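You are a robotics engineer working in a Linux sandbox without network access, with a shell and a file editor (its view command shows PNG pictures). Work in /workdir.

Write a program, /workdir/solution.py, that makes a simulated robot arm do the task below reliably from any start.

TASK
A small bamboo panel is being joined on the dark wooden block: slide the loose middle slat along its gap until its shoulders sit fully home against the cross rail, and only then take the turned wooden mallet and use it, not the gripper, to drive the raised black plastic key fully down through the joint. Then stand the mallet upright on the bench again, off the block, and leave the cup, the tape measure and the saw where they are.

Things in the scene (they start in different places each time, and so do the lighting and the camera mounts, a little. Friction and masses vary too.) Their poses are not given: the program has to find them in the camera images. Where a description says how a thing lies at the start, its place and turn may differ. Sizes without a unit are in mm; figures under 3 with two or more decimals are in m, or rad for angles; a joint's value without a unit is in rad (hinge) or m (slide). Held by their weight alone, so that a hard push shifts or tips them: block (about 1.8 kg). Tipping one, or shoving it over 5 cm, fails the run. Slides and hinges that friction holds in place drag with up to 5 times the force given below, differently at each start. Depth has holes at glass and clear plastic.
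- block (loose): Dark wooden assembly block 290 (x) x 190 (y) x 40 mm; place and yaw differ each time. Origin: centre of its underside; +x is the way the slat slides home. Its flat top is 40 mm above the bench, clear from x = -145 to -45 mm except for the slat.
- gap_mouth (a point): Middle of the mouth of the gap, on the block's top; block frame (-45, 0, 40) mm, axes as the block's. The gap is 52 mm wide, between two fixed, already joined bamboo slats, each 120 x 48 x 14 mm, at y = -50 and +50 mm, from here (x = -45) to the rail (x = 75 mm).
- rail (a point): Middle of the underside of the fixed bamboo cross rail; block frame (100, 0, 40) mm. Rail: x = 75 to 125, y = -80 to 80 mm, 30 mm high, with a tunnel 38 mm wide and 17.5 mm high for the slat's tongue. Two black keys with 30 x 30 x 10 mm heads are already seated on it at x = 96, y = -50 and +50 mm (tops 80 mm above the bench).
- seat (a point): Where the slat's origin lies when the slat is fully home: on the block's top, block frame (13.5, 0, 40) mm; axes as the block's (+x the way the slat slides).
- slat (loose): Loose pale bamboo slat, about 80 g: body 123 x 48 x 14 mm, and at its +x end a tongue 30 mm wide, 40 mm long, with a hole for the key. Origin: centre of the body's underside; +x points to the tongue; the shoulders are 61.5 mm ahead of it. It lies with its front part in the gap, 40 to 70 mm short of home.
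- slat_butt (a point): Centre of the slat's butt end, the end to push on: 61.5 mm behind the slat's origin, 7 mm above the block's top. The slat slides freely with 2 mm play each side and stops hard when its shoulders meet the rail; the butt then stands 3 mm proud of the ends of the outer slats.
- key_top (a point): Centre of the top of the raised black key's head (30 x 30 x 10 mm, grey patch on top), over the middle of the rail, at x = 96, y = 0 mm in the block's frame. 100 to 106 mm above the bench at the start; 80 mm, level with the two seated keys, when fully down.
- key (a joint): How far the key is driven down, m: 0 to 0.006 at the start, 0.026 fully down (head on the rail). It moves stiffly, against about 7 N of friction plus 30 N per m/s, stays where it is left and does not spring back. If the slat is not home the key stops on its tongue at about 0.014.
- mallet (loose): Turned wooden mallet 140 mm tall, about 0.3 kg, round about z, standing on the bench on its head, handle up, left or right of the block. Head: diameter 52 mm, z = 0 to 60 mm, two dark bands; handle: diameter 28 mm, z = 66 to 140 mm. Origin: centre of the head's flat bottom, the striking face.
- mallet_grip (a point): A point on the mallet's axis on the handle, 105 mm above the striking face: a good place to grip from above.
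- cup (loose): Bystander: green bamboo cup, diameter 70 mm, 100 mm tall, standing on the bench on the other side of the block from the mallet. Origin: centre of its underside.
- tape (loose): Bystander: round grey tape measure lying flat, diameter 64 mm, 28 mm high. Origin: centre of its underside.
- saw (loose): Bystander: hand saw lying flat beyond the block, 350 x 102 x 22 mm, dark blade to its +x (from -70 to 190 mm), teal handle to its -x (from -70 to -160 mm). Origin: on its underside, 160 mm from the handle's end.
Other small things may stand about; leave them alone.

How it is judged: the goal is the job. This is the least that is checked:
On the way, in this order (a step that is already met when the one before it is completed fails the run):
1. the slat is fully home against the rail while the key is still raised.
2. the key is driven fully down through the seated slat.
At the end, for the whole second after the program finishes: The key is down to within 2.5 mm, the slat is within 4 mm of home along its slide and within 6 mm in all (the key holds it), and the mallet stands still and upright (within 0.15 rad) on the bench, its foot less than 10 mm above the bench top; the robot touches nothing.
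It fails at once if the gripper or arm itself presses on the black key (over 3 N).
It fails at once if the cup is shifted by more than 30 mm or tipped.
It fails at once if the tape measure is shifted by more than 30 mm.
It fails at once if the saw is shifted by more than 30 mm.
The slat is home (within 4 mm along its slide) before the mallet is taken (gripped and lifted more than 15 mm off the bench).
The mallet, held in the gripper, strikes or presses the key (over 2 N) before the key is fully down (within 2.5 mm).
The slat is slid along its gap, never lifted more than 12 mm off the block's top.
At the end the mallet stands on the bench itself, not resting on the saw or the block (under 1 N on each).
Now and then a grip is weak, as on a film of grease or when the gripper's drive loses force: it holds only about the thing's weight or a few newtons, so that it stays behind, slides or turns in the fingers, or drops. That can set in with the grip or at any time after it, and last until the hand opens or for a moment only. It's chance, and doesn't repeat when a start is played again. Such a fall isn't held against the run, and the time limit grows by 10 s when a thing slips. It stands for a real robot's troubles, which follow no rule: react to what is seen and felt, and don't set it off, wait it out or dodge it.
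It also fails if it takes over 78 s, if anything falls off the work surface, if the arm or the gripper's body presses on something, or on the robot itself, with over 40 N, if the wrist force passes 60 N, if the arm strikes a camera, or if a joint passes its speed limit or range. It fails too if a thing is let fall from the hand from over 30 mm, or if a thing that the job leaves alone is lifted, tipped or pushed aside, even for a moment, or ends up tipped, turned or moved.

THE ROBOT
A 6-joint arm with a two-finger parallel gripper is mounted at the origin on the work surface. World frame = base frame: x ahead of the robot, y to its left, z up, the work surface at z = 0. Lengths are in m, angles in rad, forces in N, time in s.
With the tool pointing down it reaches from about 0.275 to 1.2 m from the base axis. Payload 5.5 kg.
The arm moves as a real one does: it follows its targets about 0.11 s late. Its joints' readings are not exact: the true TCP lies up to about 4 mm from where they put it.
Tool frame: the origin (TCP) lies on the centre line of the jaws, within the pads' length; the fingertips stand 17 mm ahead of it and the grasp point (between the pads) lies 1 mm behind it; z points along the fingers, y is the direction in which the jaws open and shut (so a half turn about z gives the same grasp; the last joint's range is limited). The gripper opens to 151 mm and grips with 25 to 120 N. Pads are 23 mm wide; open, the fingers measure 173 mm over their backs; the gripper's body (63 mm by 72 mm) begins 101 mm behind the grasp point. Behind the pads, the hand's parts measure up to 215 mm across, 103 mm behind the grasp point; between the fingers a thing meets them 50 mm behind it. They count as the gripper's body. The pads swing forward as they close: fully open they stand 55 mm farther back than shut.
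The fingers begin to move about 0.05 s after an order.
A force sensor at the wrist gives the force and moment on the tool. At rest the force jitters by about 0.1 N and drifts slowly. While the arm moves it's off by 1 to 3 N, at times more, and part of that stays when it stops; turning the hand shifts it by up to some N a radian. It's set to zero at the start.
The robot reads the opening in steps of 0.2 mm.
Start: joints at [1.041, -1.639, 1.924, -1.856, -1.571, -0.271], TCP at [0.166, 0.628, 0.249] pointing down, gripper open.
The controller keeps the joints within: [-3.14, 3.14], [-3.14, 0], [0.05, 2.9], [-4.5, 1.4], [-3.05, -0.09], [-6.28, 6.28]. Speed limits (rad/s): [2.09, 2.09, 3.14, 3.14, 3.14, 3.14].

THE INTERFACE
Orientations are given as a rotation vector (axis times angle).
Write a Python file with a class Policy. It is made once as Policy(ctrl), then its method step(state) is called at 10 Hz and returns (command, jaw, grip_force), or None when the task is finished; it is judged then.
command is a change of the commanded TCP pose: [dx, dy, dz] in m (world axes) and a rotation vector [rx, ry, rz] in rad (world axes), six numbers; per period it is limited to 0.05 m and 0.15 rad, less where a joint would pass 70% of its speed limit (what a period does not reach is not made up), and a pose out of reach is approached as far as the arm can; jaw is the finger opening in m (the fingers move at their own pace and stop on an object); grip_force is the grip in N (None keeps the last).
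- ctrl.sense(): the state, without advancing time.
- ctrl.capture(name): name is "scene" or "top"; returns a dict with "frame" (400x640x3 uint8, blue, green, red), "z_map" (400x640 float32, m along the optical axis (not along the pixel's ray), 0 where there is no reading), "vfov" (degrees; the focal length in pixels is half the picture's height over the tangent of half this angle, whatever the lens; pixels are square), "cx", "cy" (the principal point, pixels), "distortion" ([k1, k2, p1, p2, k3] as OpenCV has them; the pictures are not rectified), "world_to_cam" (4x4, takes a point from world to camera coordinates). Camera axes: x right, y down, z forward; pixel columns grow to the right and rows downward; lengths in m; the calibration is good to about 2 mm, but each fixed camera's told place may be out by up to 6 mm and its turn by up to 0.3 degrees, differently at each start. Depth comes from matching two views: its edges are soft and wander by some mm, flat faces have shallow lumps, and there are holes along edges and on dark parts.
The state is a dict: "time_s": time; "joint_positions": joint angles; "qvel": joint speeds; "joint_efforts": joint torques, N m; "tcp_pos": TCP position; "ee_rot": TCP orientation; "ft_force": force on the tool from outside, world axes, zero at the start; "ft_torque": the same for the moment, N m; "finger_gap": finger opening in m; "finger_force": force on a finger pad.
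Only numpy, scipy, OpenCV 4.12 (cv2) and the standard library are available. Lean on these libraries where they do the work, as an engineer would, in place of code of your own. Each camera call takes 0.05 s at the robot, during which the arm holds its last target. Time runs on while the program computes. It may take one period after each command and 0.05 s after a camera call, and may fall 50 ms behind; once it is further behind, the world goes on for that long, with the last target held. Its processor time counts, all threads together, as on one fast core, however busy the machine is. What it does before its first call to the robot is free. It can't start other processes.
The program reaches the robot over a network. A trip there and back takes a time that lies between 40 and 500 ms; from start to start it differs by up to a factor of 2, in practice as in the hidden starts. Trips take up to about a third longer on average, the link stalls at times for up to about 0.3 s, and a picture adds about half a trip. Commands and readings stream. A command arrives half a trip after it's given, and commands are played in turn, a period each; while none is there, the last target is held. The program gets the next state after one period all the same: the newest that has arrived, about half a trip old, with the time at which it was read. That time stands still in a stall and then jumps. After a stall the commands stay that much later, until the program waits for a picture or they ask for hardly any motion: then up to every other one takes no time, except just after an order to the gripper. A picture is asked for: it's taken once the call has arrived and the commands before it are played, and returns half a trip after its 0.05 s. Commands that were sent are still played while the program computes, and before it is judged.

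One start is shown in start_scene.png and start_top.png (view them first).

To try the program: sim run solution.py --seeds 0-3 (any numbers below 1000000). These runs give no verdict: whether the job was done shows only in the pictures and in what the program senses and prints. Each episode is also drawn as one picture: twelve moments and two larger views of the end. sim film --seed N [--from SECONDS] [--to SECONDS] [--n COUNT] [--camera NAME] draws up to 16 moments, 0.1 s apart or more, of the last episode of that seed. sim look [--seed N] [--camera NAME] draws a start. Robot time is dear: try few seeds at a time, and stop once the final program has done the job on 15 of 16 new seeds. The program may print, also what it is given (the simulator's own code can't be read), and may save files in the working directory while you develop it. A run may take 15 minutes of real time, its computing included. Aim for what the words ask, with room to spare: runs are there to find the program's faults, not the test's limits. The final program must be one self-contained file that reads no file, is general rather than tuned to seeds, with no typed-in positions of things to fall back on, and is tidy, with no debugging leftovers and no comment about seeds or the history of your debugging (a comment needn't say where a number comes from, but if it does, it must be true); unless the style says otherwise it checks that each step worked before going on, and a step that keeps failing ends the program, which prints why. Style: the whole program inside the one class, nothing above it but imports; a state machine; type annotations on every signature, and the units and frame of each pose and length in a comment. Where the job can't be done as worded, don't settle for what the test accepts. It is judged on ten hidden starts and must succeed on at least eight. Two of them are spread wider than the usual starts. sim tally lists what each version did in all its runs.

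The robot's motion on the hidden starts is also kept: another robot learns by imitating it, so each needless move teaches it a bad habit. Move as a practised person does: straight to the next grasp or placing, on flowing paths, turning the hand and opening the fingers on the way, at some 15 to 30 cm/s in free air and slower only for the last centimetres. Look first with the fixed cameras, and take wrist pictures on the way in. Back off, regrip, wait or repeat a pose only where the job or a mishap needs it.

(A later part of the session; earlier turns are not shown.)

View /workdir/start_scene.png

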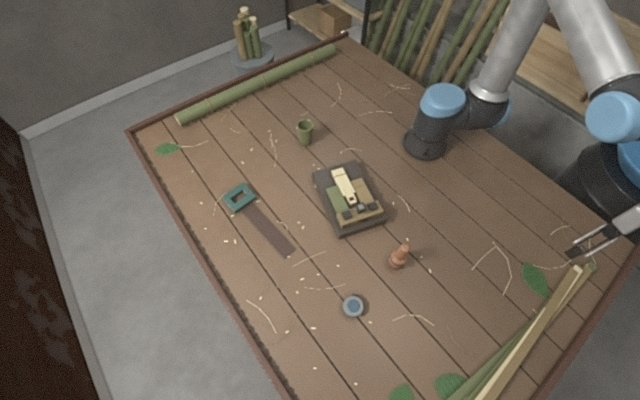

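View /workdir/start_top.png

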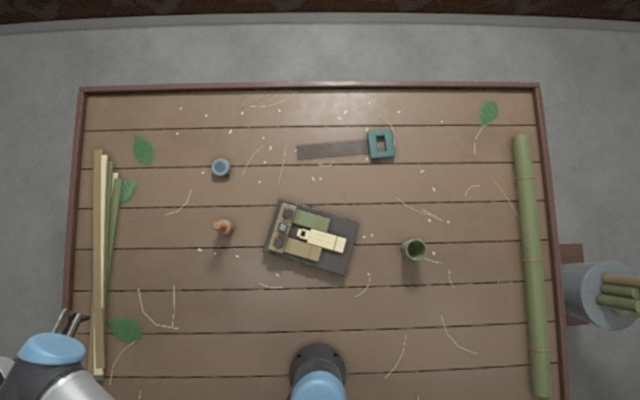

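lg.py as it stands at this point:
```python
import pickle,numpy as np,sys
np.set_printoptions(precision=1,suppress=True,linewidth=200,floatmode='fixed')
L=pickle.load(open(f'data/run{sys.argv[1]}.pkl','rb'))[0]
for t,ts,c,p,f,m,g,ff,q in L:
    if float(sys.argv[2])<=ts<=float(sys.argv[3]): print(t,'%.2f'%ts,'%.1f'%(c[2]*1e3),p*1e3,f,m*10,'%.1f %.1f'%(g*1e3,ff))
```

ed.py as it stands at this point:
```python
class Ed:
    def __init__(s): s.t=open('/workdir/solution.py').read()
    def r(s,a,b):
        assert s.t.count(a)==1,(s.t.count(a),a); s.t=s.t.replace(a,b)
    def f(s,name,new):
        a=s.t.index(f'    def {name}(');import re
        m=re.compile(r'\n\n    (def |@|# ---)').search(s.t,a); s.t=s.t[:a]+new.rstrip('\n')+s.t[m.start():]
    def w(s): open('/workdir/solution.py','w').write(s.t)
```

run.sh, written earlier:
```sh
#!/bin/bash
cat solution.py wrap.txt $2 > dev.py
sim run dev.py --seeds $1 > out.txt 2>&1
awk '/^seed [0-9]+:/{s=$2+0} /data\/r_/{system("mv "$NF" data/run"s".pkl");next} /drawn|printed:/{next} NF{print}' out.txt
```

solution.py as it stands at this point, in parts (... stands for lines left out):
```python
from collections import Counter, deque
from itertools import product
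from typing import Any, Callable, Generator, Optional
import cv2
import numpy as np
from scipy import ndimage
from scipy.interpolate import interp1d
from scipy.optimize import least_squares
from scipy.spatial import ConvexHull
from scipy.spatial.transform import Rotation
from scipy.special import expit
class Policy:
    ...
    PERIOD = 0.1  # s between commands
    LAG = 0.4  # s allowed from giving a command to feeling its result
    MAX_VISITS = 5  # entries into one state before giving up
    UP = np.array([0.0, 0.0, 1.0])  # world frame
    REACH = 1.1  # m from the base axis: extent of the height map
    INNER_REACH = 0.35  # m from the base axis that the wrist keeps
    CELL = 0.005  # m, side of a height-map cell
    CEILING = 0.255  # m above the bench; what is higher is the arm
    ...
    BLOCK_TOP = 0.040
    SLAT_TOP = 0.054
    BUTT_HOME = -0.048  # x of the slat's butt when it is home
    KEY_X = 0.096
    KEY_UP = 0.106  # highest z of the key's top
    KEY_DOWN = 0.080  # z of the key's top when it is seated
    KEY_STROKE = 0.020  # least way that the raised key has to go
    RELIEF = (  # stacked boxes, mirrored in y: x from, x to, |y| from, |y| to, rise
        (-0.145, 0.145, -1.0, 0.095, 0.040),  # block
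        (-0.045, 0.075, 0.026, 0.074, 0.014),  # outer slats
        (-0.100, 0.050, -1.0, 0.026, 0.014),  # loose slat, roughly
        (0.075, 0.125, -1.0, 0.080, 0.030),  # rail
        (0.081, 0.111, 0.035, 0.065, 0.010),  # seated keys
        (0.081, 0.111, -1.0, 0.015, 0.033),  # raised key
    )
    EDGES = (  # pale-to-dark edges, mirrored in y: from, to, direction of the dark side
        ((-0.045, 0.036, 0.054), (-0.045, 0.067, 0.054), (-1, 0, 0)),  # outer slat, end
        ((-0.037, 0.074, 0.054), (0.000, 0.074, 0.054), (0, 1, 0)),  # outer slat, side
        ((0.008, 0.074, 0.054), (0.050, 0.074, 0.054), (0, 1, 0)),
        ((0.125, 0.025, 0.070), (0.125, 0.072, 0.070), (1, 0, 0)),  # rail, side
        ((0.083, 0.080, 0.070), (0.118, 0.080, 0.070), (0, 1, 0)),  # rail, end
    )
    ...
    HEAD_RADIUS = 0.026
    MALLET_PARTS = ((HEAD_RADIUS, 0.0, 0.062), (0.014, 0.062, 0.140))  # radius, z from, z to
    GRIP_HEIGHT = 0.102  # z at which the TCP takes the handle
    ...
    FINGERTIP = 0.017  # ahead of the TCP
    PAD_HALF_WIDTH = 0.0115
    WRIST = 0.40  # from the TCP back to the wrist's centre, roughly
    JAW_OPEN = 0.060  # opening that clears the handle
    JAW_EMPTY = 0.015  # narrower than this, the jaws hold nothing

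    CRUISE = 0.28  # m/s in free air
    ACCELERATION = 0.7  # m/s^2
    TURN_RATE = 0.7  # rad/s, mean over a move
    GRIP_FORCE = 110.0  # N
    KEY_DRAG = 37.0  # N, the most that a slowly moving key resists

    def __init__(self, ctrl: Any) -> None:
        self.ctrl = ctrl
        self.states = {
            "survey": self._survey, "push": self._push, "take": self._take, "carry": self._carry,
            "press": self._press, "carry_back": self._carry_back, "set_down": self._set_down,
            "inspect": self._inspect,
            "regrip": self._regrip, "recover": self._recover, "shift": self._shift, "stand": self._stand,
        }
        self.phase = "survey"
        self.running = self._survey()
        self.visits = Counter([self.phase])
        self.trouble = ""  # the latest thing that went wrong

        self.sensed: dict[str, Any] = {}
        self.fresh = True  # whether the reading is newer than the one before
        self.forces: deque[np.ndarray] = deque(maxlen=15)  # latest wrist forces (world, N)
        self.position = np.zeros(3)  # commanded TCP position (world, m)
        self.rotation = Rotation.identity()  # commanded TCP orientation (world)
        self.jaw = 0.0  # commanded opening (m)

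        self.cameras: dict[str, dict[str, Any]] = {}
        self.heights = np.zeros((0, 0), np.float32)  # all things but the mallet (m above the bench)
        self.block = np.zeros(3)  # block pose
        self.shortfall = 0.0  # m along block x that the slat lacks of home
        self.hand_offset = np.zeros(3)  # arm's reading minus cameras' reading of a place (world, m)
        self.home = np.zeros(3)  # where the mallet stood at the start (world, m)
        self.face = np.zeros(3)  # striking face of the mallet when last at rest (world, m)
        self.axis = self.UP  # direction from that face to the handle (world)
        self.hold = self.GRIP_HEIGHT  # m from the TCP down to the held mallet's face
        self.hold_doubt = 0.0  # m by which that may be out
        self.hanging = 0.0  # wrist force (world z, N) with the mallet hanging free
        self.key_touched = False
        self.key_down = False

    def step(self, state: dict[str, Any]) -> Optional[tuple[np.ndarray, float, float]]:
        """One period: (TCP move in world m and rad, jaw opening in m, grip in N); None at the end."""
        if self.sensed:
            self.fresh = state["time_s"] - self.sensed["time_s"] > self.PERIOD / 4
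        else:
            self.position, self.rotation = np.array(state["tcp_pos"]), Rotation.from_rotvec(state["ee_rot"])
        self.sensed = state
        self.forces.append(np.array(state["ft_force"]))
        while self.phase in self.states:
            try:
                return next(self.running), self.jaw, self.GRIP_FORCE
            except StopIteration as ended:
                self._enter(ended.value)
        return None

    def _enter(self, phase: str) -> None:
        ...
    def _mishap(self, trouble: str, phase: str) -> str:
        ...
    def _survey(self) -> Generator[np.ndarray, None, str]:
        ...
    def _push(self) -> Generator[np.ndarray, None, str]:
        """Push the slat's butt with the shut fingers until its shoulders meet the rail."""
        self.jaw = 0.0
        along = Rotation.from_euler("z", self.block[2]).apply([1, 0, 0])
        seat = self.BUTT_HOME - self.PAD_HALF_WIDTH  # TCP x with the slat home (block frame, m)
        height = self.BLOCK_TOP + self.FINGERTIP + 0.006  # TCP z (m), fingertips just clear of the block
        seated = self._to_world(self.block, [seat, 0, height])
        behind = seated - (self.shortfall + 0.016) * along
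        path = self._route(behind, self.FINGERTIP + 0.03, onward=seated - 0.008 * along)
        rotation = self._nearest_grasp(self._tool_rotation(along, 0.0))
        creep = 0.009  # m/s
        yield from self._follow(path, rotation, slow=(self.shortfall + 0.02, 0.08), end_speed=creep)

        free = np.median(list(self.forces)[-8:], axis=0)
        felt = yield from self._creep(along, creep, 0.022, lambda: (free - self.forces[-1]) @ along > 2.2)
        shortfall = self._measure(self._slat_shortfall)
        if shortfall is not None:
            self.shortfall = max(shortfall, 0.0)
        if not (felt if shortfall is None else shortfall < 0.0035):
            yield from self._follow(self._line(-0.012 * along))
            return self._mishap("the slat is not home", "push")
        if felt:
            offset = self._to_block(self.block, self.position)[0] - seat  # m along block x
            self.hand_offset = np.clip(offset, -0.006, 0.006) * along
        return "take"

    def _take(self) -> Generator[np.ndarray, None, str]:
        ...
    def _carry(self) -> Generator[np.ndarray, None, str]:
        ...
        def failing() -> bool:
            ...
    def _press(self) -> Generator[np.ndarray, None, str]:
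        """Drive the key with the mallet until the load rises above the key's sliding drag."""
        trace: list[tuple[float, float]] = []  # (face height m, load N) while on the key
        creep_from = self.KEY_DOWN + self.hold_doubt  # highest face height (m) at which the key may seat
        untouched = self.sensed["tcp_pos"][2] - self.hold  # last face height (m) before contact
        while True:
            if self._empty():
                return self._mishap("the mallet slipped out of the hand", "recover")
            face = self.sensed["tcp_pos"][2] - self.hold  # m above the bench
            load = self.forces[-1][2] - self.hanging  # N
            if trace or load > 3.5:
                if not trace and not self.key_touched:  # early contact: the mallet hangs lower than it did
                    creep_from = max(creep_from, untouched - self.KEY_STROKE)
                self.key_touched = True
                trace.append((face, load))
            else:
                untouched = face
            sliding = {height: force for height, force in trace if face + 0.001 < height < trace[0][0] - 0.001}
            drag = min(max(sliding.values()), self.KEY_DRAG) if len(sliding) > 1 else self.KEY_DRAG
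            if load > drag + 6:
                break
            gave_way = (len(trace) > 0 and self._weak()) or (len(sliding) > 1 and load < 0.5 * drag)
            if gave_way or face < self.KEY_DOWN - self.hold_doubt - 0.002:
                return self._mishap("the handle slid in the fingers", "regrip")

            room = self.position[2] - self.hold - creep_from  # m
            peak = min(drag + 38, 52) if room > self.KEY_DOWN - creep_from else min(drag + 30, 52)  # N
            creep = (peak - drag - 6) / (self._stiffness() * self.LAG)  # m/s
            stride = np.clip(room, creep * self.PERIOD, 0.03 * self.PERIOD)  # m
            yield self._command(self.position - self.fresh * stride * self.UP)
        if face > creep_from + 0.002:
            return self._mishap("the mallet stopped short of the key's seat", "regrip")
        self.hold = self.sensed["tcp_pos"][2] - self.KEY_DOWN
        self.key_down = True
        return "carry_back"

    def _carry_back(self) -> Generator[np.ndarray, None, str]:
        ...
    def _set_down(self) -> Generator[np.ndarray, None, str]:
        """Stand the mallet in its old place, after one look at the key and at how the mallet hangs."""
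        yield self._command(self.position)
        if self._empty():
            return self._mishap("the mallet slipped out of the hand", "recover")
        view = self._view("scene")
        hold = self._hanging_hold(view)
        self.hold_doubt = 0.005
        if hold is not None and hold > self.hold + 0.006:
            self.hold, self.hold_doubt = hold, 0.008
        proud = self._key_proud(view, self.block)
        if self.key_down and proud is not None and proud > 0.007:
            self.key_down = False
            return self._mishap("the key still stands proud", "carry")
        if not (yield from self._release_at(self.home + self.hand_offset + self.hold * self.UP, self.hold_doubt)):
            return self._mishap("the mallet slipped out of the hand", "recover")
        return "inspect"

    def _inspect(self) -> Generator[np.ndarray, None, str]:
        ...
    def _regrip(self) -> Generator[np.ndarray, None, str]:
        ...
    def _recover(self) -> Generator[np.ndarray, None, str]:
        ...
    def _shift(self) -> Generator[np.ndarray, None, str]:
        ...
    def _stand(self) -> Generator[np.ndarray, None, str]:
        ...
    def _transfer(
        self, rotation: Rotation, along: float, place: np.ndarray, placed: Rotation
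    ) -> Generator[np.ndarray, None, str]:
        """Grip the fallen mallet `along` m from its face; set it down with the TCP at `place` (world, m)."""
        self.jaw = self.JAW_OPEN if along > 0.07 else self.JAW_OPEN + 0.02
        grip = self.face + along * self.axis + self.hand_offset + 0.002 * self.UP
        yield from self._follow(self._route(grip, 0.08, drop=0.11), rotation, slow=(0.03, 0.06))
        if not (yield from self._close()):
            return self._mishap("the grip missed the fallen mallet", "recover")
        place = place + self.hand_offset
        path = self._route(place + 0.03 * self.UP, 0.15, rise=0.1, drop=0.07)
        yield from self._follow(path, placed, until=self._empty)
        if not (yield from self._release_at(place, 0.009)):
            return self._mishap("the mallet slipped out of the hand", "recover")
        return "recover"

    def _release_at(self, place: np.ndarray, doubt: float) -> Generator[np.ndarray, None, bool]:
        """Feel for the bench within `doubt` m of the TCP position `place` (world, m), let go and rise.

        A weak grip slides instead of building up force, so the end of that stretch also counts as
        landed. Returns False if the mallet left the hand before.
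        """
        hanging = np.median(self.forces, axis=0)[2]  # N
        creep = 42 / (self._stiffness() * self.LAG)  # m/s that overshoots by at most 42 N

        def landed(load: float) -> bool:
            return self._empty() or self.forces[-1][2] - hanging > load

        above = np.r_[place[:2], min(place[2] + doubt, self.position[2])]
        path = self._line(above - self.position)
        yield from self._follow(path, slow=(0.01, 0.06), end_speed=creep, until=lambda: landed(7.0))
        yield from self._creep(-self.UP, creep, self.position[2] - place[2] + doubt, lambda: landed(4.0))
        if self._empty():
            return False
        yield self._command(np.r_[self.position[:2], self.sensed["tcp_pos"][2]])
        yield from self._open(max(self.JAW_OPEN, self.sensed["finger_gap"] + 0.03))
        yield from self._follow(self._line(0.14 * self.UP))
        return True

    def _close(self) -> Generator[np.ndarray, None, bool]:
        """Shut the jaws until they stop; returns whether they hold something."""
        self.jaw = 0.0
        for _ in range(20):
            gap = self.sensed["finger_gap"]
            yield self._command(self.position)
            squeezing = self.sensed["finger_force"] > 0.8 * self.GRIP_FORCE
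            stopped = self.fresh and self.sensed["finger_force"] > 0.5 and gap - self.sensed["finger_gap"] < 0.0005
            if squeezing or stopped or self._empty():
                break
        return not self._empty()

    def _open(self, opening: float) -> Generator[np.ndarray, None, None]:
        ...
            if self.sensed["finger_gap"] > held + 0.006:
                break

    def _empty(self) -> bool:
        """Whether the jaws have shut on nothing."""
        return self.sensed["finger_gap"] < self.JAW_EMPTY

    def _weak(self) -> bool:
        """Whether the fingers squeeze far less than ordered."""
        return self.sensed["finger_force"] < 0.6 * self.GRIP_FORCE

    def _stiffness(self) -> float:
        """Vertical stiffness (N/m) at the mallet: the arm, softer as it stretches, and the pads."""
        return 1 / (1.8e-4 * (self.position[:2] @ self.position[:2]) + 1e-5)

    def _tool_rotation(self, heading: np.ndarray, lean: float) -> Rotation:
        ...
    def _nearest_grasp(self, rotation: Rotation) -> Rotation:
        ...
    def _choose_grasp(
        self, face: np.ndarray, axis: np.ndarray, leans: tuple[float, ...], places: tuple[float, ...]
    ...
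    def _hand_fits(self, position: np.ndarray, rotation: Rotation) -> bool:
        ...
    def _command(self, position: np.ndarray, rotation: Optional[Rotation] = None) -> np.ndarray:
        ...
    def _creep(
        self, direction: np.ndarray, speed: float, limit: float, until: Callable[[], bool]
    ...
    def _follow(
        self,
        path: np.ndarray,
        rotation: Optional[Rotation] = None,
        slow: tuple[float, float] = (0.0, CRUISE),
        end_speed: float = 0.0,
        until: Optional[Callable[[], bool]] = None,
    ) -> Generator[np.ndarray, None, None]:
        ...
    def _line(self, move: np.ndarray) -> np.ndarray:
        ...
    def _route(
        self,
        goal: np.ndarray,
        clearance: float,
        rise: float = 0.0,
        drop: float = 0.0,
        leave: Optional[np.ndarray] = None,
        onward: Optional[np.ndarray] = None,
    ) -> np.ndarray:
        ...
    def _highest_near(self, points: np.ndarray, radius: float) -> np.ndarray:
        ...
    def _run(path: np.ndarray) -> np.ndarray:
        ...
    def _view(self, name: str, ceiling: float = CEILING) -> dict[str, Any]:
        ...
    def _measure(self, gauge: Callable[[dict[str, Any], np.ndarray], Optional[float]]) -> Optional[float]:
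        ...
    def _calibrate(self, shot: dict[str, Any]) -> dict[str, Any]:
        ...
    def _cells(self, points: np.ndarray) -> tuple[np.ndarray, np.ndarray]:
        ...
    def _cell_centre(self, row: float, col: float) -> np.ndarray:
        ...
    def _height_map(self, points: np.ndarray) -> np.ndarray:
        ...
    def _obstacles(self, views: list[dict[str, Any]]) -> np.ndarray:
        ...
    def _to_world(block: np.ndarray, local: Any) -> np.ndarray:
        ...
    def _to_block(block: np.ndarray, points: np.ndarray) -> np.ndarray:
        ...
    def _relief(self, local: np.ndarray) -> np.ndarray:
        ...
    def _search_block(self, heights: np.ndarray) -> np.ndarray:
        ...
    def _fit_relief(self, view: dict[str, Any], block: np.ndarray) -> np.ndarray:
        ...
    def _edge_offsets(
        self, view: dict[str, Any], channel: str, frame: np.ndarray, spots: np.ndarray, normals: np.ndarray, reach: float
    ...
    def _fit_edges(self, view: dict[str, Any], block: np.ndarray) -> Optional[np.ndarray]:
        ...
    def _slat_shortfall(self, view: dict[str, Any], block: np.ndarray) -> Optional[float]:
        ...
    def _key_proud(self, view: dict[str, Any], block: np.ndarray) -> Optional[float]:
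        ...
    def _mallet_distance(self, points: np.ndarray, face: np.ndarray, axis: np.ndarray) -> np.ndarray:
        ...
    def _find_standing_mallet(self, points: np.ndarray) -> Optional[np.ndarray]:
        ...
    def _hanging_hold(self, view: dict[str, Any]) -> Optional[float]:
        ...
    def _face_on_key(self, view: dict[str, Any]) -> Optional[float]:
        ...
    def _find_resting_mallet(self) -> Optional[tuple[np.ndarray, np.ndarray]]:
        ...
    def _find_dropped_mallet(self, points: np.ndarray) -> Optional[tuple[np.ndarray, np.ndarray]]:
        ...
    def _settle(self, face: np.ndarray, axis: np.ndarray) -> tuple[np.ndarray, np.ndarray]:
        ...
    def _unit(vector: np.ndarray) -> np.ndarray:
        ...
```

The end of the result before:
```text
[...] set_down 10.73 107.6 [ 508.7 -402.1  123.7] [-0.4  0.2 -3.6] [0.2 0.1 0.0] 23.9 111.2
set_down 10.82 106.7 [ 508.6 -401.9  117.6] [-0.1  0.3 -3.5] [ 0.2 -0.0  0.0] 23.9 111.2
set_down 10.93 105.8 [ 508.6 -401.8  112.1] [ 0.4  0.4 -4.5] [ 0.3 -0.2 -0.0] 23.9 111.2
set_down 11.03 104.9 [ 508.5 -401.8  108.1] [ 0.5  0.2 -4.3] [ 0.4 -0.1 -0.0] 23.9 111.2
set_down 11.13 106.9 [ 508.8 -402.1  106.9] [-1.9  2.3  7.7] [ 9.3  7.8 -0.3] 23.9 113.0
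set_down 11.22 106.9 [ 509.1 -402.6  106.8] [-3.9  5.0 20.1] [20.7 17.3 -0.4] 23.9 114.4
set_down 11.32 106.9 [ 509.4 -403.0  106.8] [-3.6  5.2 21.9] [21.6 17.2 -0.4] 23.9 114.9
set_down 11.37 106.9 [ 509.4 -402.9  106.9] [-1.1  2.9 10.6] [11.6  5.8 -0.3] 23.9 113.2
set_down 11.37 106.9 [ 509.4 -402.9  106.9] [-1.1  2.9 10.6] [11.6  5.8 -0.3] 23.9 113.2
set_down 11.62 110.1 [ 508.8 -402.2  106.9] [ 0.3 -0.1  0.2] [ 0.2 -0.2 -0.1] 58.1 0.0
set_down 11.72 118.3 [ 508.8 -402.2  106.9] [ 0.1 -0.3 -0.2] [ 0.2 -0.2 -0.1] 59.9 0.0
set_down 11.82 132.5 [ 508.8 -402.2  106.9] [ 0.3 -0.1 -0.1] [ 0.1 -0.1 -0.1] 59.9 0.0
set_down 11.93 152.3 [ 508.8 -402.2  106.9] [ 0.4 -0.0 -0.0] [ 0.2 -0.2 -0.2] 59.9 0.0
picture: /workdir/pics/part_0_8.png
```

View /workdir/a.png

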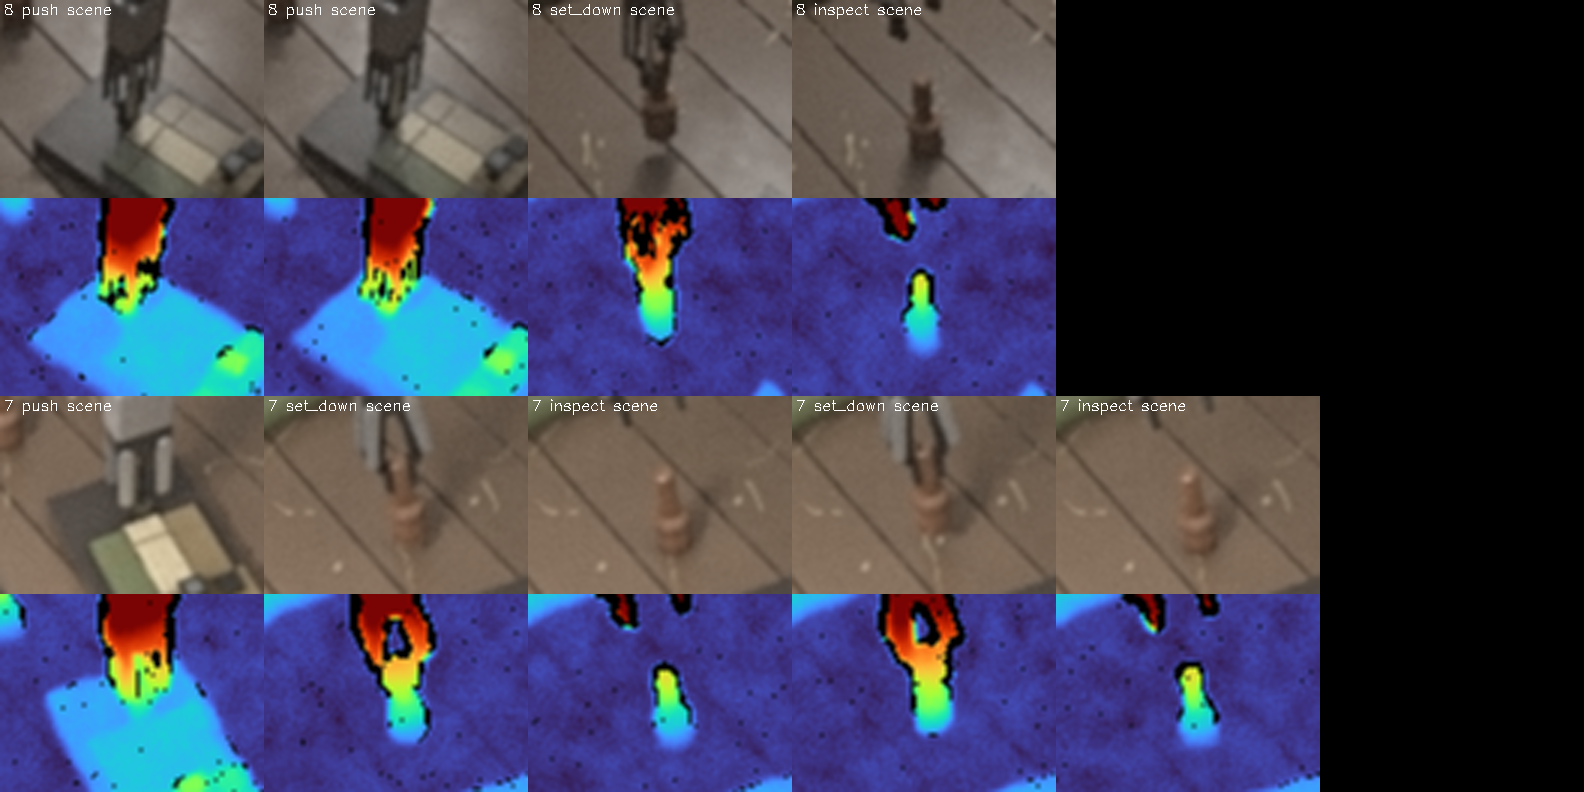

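```bash
cd /workdir; python3 lg.py 8 11.7 14.6 | awk '{printf "%s ",$NF}'; echo; python3 - <<'E'
from ed import Ed
e=Ed()
e.r('''        ((0.083, 0.080, 0.070), (0.118, 0.080, 0.070), (0, 1, 0)),  # rail, end
''','''        ((0.083, 0.080, 0.070), (0.118, 0.080, 0.070), (0, 1, 0)),  # rail, end
        ((-0.040, 0.024, 0.054), (0.000, 0.024, 0.054), (0, 1, 0)),  # loose slat, side
        ((0.081, 0.040, 0.080), (0.081, 0.060, 0.080), (1, 0, 0)),  # seated key, four sides
        ((0.111, 0.040, 0.080), (0.111, 0.060, 0.080), (-1, 0, 0)),
        ((0.086, 0.035, 0.080), (0.106, 0.035, 0.080), (0, 1, 0)),
        ((0.086, 0.065, 0.080), (0.106, 0.065, 0.080), (0, -1, 0)),
''')
e.r('''        grey = cv2.cvtColor(shot["frame"], cv2.COLOR_BGR2GRAY).astype(np.float32)
        _, green, red = cv2.split(shot["frame"].astype(np.float32) + 1)
        return {**camera, "name": name, "points": points[keep], "grey": grey, "redness": red / green}''',
'''        _, green, red = cv2.split(cv2.log(shot["frame"].astype(np.float32) + 10))  # ratios survive shadows
        return {**camera, "name": name, "points": points[keep], "lightness": green, "redness": red - green}''')
e.f('_edge_offsets','''    def _edge_strength(
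        self, view: dict[str, Any], channel: str, frame: np.ndarray, spots: np.ndarray, moves: np.ndarray
    ) -> np.ndarray:
        """How sharply a picture channel falls as each row of spots is displaced by its series of moves.

        Spots (edge, spot, xyz) and moves (edge, step, xyz; 0.5 mm apart) are in m, in `frame`
        (world x m, y m, yaw rad). The result (edge, step) is roughly the fall across the edge.
        """
        local = spots[:, :, None] + moves[:, None]
        seen = (self._to_world(frame, local.reshape(-1, 3)) - view["eye"]) @ view["axes"]  # camera frame, m
        pixels = cv2.projectPoints(seen, np.zeros(3), np.zeros(3), view["lens"], view["distortion"])[0]
        values = ndimage.map_coordinates(view[channel], pixels[:, 0, ::-1].T, order=1, mode="nearest")
        profile = values.reshape(local.shape[:3]).mean(axis=1)
        return -16 * ndimage.gaussian_filter1d(profile, 4, order=1, axis=1, mode="nearest")
''')
e.f('_fit_edges','''    def _fit_edges(self, view: dict[str, Any], block: np.ndarray) -> Optional[np.ndarray]:
        """The nearby block pose that best matches the picture's edges; None if too few are there."""
        eye = self._to_block(block, view["eye"])
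        spots, normals = [], []
        for (start, end, normal), mirror in product(self.EDGES, ([1, 1, 1], [1, -1, 1])):
            edge, normal = np.linspace(start, end, 6) * mirror, np.multiply(normal, mirror)
            facing = normal @ self._unit(eye - edge[0])
            if start[2] == self.KEY_DOWN:
                edge[:, 2] -= 0.010 * (facing < 0)  # m: where a key's dark side shows, its outline is its foot
            elif facing > 0.25:
                continue  # blurred by the pale side face below it
            spots.append(edge)
            normals.append(normal)
        spots, normals = np.array(spots), np.array(normals, float)
        steps = np.arange(-0.015, 0.015, 0.0005)  # m along each normal
        strength = self._edge_strength(view, "lightness", block, spots, steps[:, None] * normals[:, None])
        strength /= np.maximum(strength.max(axis=1, keepdims=True), 0.15)

        shifts, turns = np.linspace(-0.008, 0.008, 33), np.linspace(-0.03, 0.03, 13)  # block frame: m, rad
        moves = np.stack(np.meshgrid(shifts, shifts, turns)).reshape(3, -1)
        offsets = np.c_[normals[:, :2], np.cross(spots.mean(axis=1), normals)[:, 2]] @ moves  # m
        scores = np.mean([np.interp(offset, steps, row) for offset, row in zip(offsets, strength)], axis=0)
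        x, y, turn = moves[:, scores.argmax()]
        self.sc=scores.max()
        return np.r_[self._to_world(block, [x, y, 0])[:2], block[2] + turn] if scores.max() > 0.5 else None
''')
e.f('_slat_shortfall','''    def _slat_shortfall(self, view: dict[str, Any], block: np.ndarray) -> Optional[float]:
        """How far (m along block x) the slat's butt is from home; None if it isn't seen."""
        butt = np.linspace([self.BUTT_HOME, -0.018, self.SLAT_TOP], [self.BUTT_HOME, 0.018, self.SLAT_TOP], 9)
        steps = np.arange(-0.008, 0.093, 0.0005)  # m short of home
        fall = self._edge_strength(view, "lightness", block, butt[None], np.outer(steps, [-1, 0, 0])[None])[0]
        return float(steps[fall.argmax()]) if fall.max() > 0.2 else None
''')
e.f('_hanging_hold','''    def _hanging_hold(self, view: dict[str, Any]) -> Optional[float]:
        """How far (m) below the TCP the held mallet's face is, from where its reddish head ends."""
        centre = self.position - self.hand_offset
        sight = view["eye"] - centre
        frame = np.r_[centre[:2], np.arctan2(sight[1], sight[0])]  # on the mallet's axis, x to the camera
        arc = np.linspace(-0.8, 0.8, 15)  # rad
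        rim = np.c_[0.024 * np.cos(arc), 0.024 * np.sin(arc), np.full(len(arc), centre[2])]  # that frame, m
        steps = np.arange(0.082, 0.158, 0.0005)  # m below the TCP
        fall = self._edge_strength(view, "redness", frame, rim[None], np.outer(steps, -self.UP)[None])[0]
        return float(steps[fall.argmax()]) if fall.max() > 0.012 else None
''')
e.w()
E
cat > t5.py <<'E'
import pickle,sys,numpy as np,time
from solution import *
np.set_printoptions(precision=1,suppress=True,linewidth=160)
class C:
    def capture(s,n): return s.d[n]
for s in sys.argv[1:]:
    L,S,H=pickle.load(open(f'data/run{s}.pkl','rb'))
    c=C();c.d={S[0][1]:S[0][3],S[1][1]:S[1][3]};p=Policy(c);p.sensed={'time_s':0};list(p._survey());print(s,end=': ')
    for ph,n,pos,sh in S[:6]:
        c.d={n:sh};v=p._view(n);b=p._fit_edges(v,p.block);sf=None if b is None else p._slat_shortfall(v,b)
        print(ph[:3],n[0],'%.2f'%p.sc,None if b is None else (b-p.block)*1e3,None if sf is None else '<%.1f>'%(sf*1e3),end=' | ')
        if ph=='set_down': p.position=pos;p.hand_offset=(pos-p.home)*[1,1,0];print('hang',p._hanging_hold(v) and round(p._hanging_hold(v),4),end=' | ')
    print()
E
python3 t5.py 1 2 3 4 5 6 7 8 9 10
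```

```text
0.0 112.7 111.8 111.1 111.1 111.1 111.1 111.1 111.1 111.1 111.1 111.1 111.1 111.1 111.1 111.1 111.1 111.1 111.1 111.1 111.1 111.1 111.1 111.1 32.3 111.1 111.1 111.1 111.1 
1: sur t 0.93 [0. 0. 0.] <62.0> | sur s 0.87 [ 0.2 -0.5  0. ] <62.5> | pus s 0.80 [ -0.6   0.3 -10. ] <3.0> | put s 0.87 [-0.3  0.9 10. ] <1.0> | ins s 0.87 [-0.5  1.4  5. ] <1.5> | 
2: sur t 0.90 [0.2 0.5 0. ] <52.5> | sur s 0.99 [0. 0. 0.] <53.5> | pus s 0.96 [0.2 0.5 0. ] <1.0> | rec t 0.88 [1.  2.8 0. ] <1.5> | rec s 0.98 [0.5 1.4 0. ] <1.0> | rec s 0.98 [0.5 1.4 0. ] <1.0> | 
3: sur t 0.84 [0. 0. 0.] <70.0> | sur s 0.93 [ 0.  0. -5.] <71.0> | pus s 0.92 [ 0.  -0.5  0. ] <2.0> | put s 0.92 [-0.   0.5  0. ] <2.5> | ins s 0.92 [-0.1  1.   0. ] <3.0> | ins t 0.89 [-0.6  2.   0. ] <3.0> | 
4: sur t 0.98 [-0.2 -0.5  0. ] <52.5> | sur s 0.97 [-0.5  0.2  0. ] <54.0> | pus s 0.96 [0.5 1.4 0. ] <1.5> | put s 0.98 [  0.5   3.  -10. ] <2.5> | ins s 0.97 [0.5 3.  0. ] <2.5> | 
5: sur t 0.88 [0.1 0.5 0. ] <69.5> | sur s 0.98 [0. 0. 0.] <70.5> | pus s 0.96 [0.2 1.  0. ] <2.0> | set s 0.97 [0. 3. 0.] <2.5> | hang 0.1045 | ins s 0.98 [0.5 3.  0. ] <2.5> | 
6: sur t 0.96 [0. 0. 0.] <42.5> | sur s 0.95 [0. 0. 0.] <43.0> | pus s 0.91 [0.6 1.4 0. ] <2.5> | set s 0.97 [-0.2  3.   0. ] <3.0> | hang 0.105 | ins s 0.97 [0.3 2.5 0. ] <2.5> | 
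7: sur t 0.87 [0. 0. 5.] <63.5> | sur s 0.94 [  0.   0. -10.] <63.5> | pus s 0.95 [0.7 0.9 0. ] <2.0> | set s 0.95 [0.9 1.8 0. ] <2.5> | hang 0.108 | ins s 0.94 [ 0.9  1.8 -5. ] <2.0> | set s 0.94 [0.9 1.8 0. ] <2.0> | hang 0.1005 | 
8: sur t 0.98 [0. 0. 0.] <45.5> | sur s 0.80 [ 0.5  0.1 10. ] <46.5> | pus s 0.79 [ 0.1  1.6 10. ] <3.0> | pus s 0.82 [-0.1  2.5 10. ] <2.0> | set s 0.82 [-1.3  3.3  5. ] <0.5> | hang 0.0985 | ins s 0.84 [-0.8  3.4 10. ] <1.0> | 
9: sur t 0.95 [-0.5 -0.1  0. ] <50.0> | sur s 0.88 [0. 0. 0.] <51.0> | pus s 0.89 [ 0.3  1.1 10. ] <3.0> | set s 0.70 [0.1 2.1 0. ] <3.5> | hang 0.097 | ins s 0.83 [ -0.3   1.5 -10. ] <3.0> | set s 0.73 [-0.4  2.   5. ] <3.5> | hang 0.111 | 
10: sur t 0.93 [0. 0. 5.] <56.0> | sur s 0.98 [ 0.  0. -5.] <57.5> | pus s 0.94 [0.3 1.  0. ] <2.0> | set s 0.97 [1.2 2.3 0. ] <2.5> | hang 0.1025 | ins s 0.97 [1.  1.8 0. ] <2.0> |
```

```bash
cd /workdir; python3 - <<'E'
from ed import Ed
e=Ed()
e.r('''cv2.split(cv2.log(shot["frame"].astype(np.float32) + 10))  # ratios survive shadows''','''cv2.split(shot["frame"].astype(np.float32) + 10)''')
e.r('"redness": red - green','"redness": red / green')
e.r('''order=1, axis=1, mode="nearest")''','''order=1, axis=1, mode="nearest")''')
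e.r('''        return -16 * ndimage''','''        profile /= profile.mean(axis=1, keepdims=True)  # relative values survive shadows
        return -16 * ndimage''')
e.r("is roughly the fall across","is roughly the relative fall across")
e.r('''        shortfall = self._measure(self._slat_shortfall)
        if shortfall is not None:''','''        offset = (self.sensed["tcp_pos"] - seated) @ along  # m
        shortfall = self._measure(self._slat_shortfall)
        if shortfall is not None:''')
e.r('''            offset = self._to_block(self.block, self.position)[0] - seat  # m along block x
''','')
e.r('''        self.position = np.zeros(3)  # commanded''','''        self.squeezes: list[float] = []  # finger forces (N) since `hold` was last measured
        self.position = np.zeros(3)  # commanded''')
e.r('''        while self.phase in self.states:''','''        self.squeezes.append(state["finger_force"])
        while self.phase in self.states:''')
e.r('''    KEY_DRAG =''','''    WEAK_GRIP = 0.6 * GRIP_FORCE  # N; below this the handle may slide
    KEY_DRAG =''')
e.f('_weak','''    def _weak(self) -> bool:
        """Whether the grip has been weak for more than a moment."""
        return max(self.squeezes[-2:]) < self.WEAK_GRIP
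''')
e.r('''                break
        return not self._empty()''','''                break
        del self.squeezes[:-1]
        return not self._empty()''')
e.r('''        self.key_down = True
''','''        del self.squeezes[:-1]
        self.key_down = True
''')
e.r('''        self.hold_doubt = 0.005
        if hold is not None and hold > self.hold + 0.006:
            self.hold, self.hold_doubt = hold, 0.008
''','''        faltered = min(self.squeezes) < self.WEAK_GRIP
        if hold is not None and (faltered or hold > self.hold + 0.005):
            self.hold, self.hold_doubt = max(hold, self.hold), 0.009
        else:
            self.hold_doubt = 0.04 if faltered else 0.005
''')
e.r('''        yield from self._creep(-self.UP, creep, self.position[2] - place[2] + doubt, lambda: landed(4.0))''',
'''        yield from self._creep(-self.UP, creep, self.position[2] - lowest, lambda: landed(4.0))''')
e.r('''    def _release_at(self, place: np.ndarray, doubt: float) -> Generator[np.ndarray, None, bool]:
        """Feel for the bench within `doubt` m of the TCP position `place` (world, m), let go and rise.

        A weak grip slides instead of building up force, so the end of that stretch also counts as
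        landed. Returns False if the mallet left the hand before.''','''    def _release_at(self, above: np.ndarray, lowest: float) -> Generator[np.ndarray, None, bool]:
        """Feel for the bench from the TCP position `above` (world, m) down to z = `lowest` m, let go and rise.

        A weak grip slides instead of building up force, so reaching `lowest` also counts as landed.
        Returns False if the mallet left the hand before.''')
e.r('''        above = np.r_[place[:2], min(place[2] + doubt, self.position[2])]
        path = self._line(above - self.position)''','''        path = self._line(np.minimum(above - self.position, [np.inf, np.inf, 0]))''')
e.r('''        if not (yield from self._release_at(self.home + self.hand_offset + self.hold * self.UP, self.hold_doubt)):''',
'''        above = self.home + self.hand_offset + (self.hold + self.hold_doubt) * self.UP
        if not (yield from self._release_at(above, min(self.hold, self.GRIP_HEIGHT) - 0.006)):''')
e.r("self._release_at(place, 0.009)","self._release_at(place + 0.012 * self.UP, place[2] - 0.009)")
e.w()
E
python3 t5.py 1 2 3 4 5 6 7 8 9 10 | grep -oE "pus s [^|]*|hang [^|]*" | tr '\n' ';'; sed -i '/self.sc=scores/d' solution.py
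cat > f1.txt <<'E'
    hit=0
    def fault(s,r):
        if s.phase=='carry' and s.n>=11 and s.hit<2:
            s.hit+=1;return r[0],.035,r[2]
        return r
E
echo; ./run.sh 3,5,10 f1.txt || true
```

```text
pus s 0.82 [0.1 1.1 0. ] <1.0> ;pus s 0.94 [0. 0. 0.] <0.0> ;pus s 0.95 [ 0.  0. -5.] <1.0> ;pus s 0.95 [0.2 2.1 0. ] <1.5> ;pus s 0.97 [0.3 1.5 0. ] <1.0> ;hang 0.104 ;pus s 0.91 [0.6 1.4 0. ] <2.0> ;hang 0.1045 ;pus s 0.98 [0.6 0.4 0. ] <0.5> ;hang 0.1075 ;hang 0.1005 ;pus s 0.79 [-0.3  1.5 10. ] <2.0> ;pus s 0.81 [-0.1  2.5 10. ] <1.0> ;hang 0.098 ;pus s 0.93 [ 0.8  1.2 10. ] <2.5> ;hang 0.097 ;hang 0.111 ;pus s 0.95 [0.3 1.  0. ] <1.0> ;hang 0.1025 ;
seed 3: ran (14.57 s, 0.4 s of it while the program computed)
  peaks (forces smoothed over 0.04 s; joint_speed as a share of its limit): {'wrist_N': 10.23, 'joint_speed': 0.36}
        _slat_shortfall 0.0685;    _slat_shortfall 0.0695;    _find_standing_mallet [0.5371 0.3883 0.    ];
    0.0 push [0.4368 0.0169 1.6413]     _slat_shortfall 0.001;
    6.3 take [-0.  0.  0.] 
    9.9 carry 0.1026 11.5 s, carry: the mallet slipped out of the hand
    11.5 recover      _find_dropped_mallet (array([0.4366, 0.2272, 0.026 ]), array([-0.9335, -0.3586, -0.    ]));    _find_dropped_mallet (array([0.4347, 0.2274, 0.026 ]), array([-0.9358, -0.3526, -0.    ]));    _slat_shortfall 0.001;
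    12.0 stand  
    12.0 shift  12.0 s, shift: there is no room to grip the fallen mallet
    12.0 failed  Giving up: there is no room to grip the fallen mallet.
seed 5: ran (14.19 s, 0.42 s of it while the program computed)
  peaks (forces smoothed over 0.04 s; joint_speed as a share of its limit): {'wrist_N': 11.58, 'joint_speed': 0.39}
        _slat_shortfall 0.0685;    _slat_shortfall 0.0695;    _find_standing_mallet [ 0.4517 -0.3534  0.    ];
    0.0 push [0.4402 0.0194 1.4005]     _slat_shortfall 0.0015;
    6.3 take [0.0001 0.0006 0.    ] 
    9.4 carry 0.1026 10.9 s, carry: the mallet slipped out of the hand
    10.9 recover      _find_dropped_mallet (array([ 0.3931, -0.1764,  0.026 ]), array([-0.8404,  0.5419,  0.    ]));    _find_dropped_mallet (array([ 0.3949, -0.1766,  0.026 ]), array([-0.8358,  0.5491,  0.    ]));    _slat_shortfall 0.001;
    11.5 stand  
    11.5 shift  11.5 s, shift: there is no room to grip the fallen mallet
    11.5 failed  Giving up: there is no room to grip the fallen mallet.
seed 10: ran (50.38 s, 0.47 s of it while the program computed)
  peaks (forces smoothed over 0.04 s; joint_speed as a share of its limit): {'wrist_N': 22.99, 'joint_speed': 0.44}
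        _slat_shortfall 0.056;    _slat_shortfall 0.0565;    _find_standing_mallet [0.435  0.3102 0.    ];
    0.0 push [ 0.5102 -0.1018  1.2895]     _slat_shortfall 0.001;
    6.8 take [0.0004 0.0015 0.    ] 
    10.5 carry 0.1025 12.0 s, carry: the mallet slipped out of the hand
    12.0 recover      _find_dropped_mallet (array([0.4191, 0.1655, 0.026 ]), array([-0.985 , -0.1728, -0.    ]));    _find_dropped_mallet (array([0.4201, 0.1638, 0.026 ]), array([-0.9873, -0.1591, -0.    ]));    _slat_shortfall 0.0015;
    12.5 stand  
    12.5 shift  
    23.1 recover      _find_dropped_mallet (array([0.4439, 0.366 , 0.026 ]), array([-0.123 , -0.9924,  0.    ]));    _find_dropped_mallet (array([0.4436, 0.3665, 0.026 ]), array([-0.1162, -0.9932,  0.    ]));    _slat_shortfall 0.002;
    24.0 stand  
    34.9 recover      _find_dropped_mallet (array([0.4419, 0.3273, 0.    ]), array([0., 0., 1.]));    _slat_shortfall 0.0015;
    35.4 take [0.0004 0.0015 0.    ] 
    38.4 carry 0.1023 
    40.7 press  
    43.5 carry_back 0.1022 
    45.7 set_down      _hanging_hold 0.0975;    _key_proud -0.0002;
    48.8 inspect      _find_standing_mallet [0.434  0.3104 0.    ];
    48.8 done  Done: slat home, key down, mallet standing on the bench.
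3 run
```

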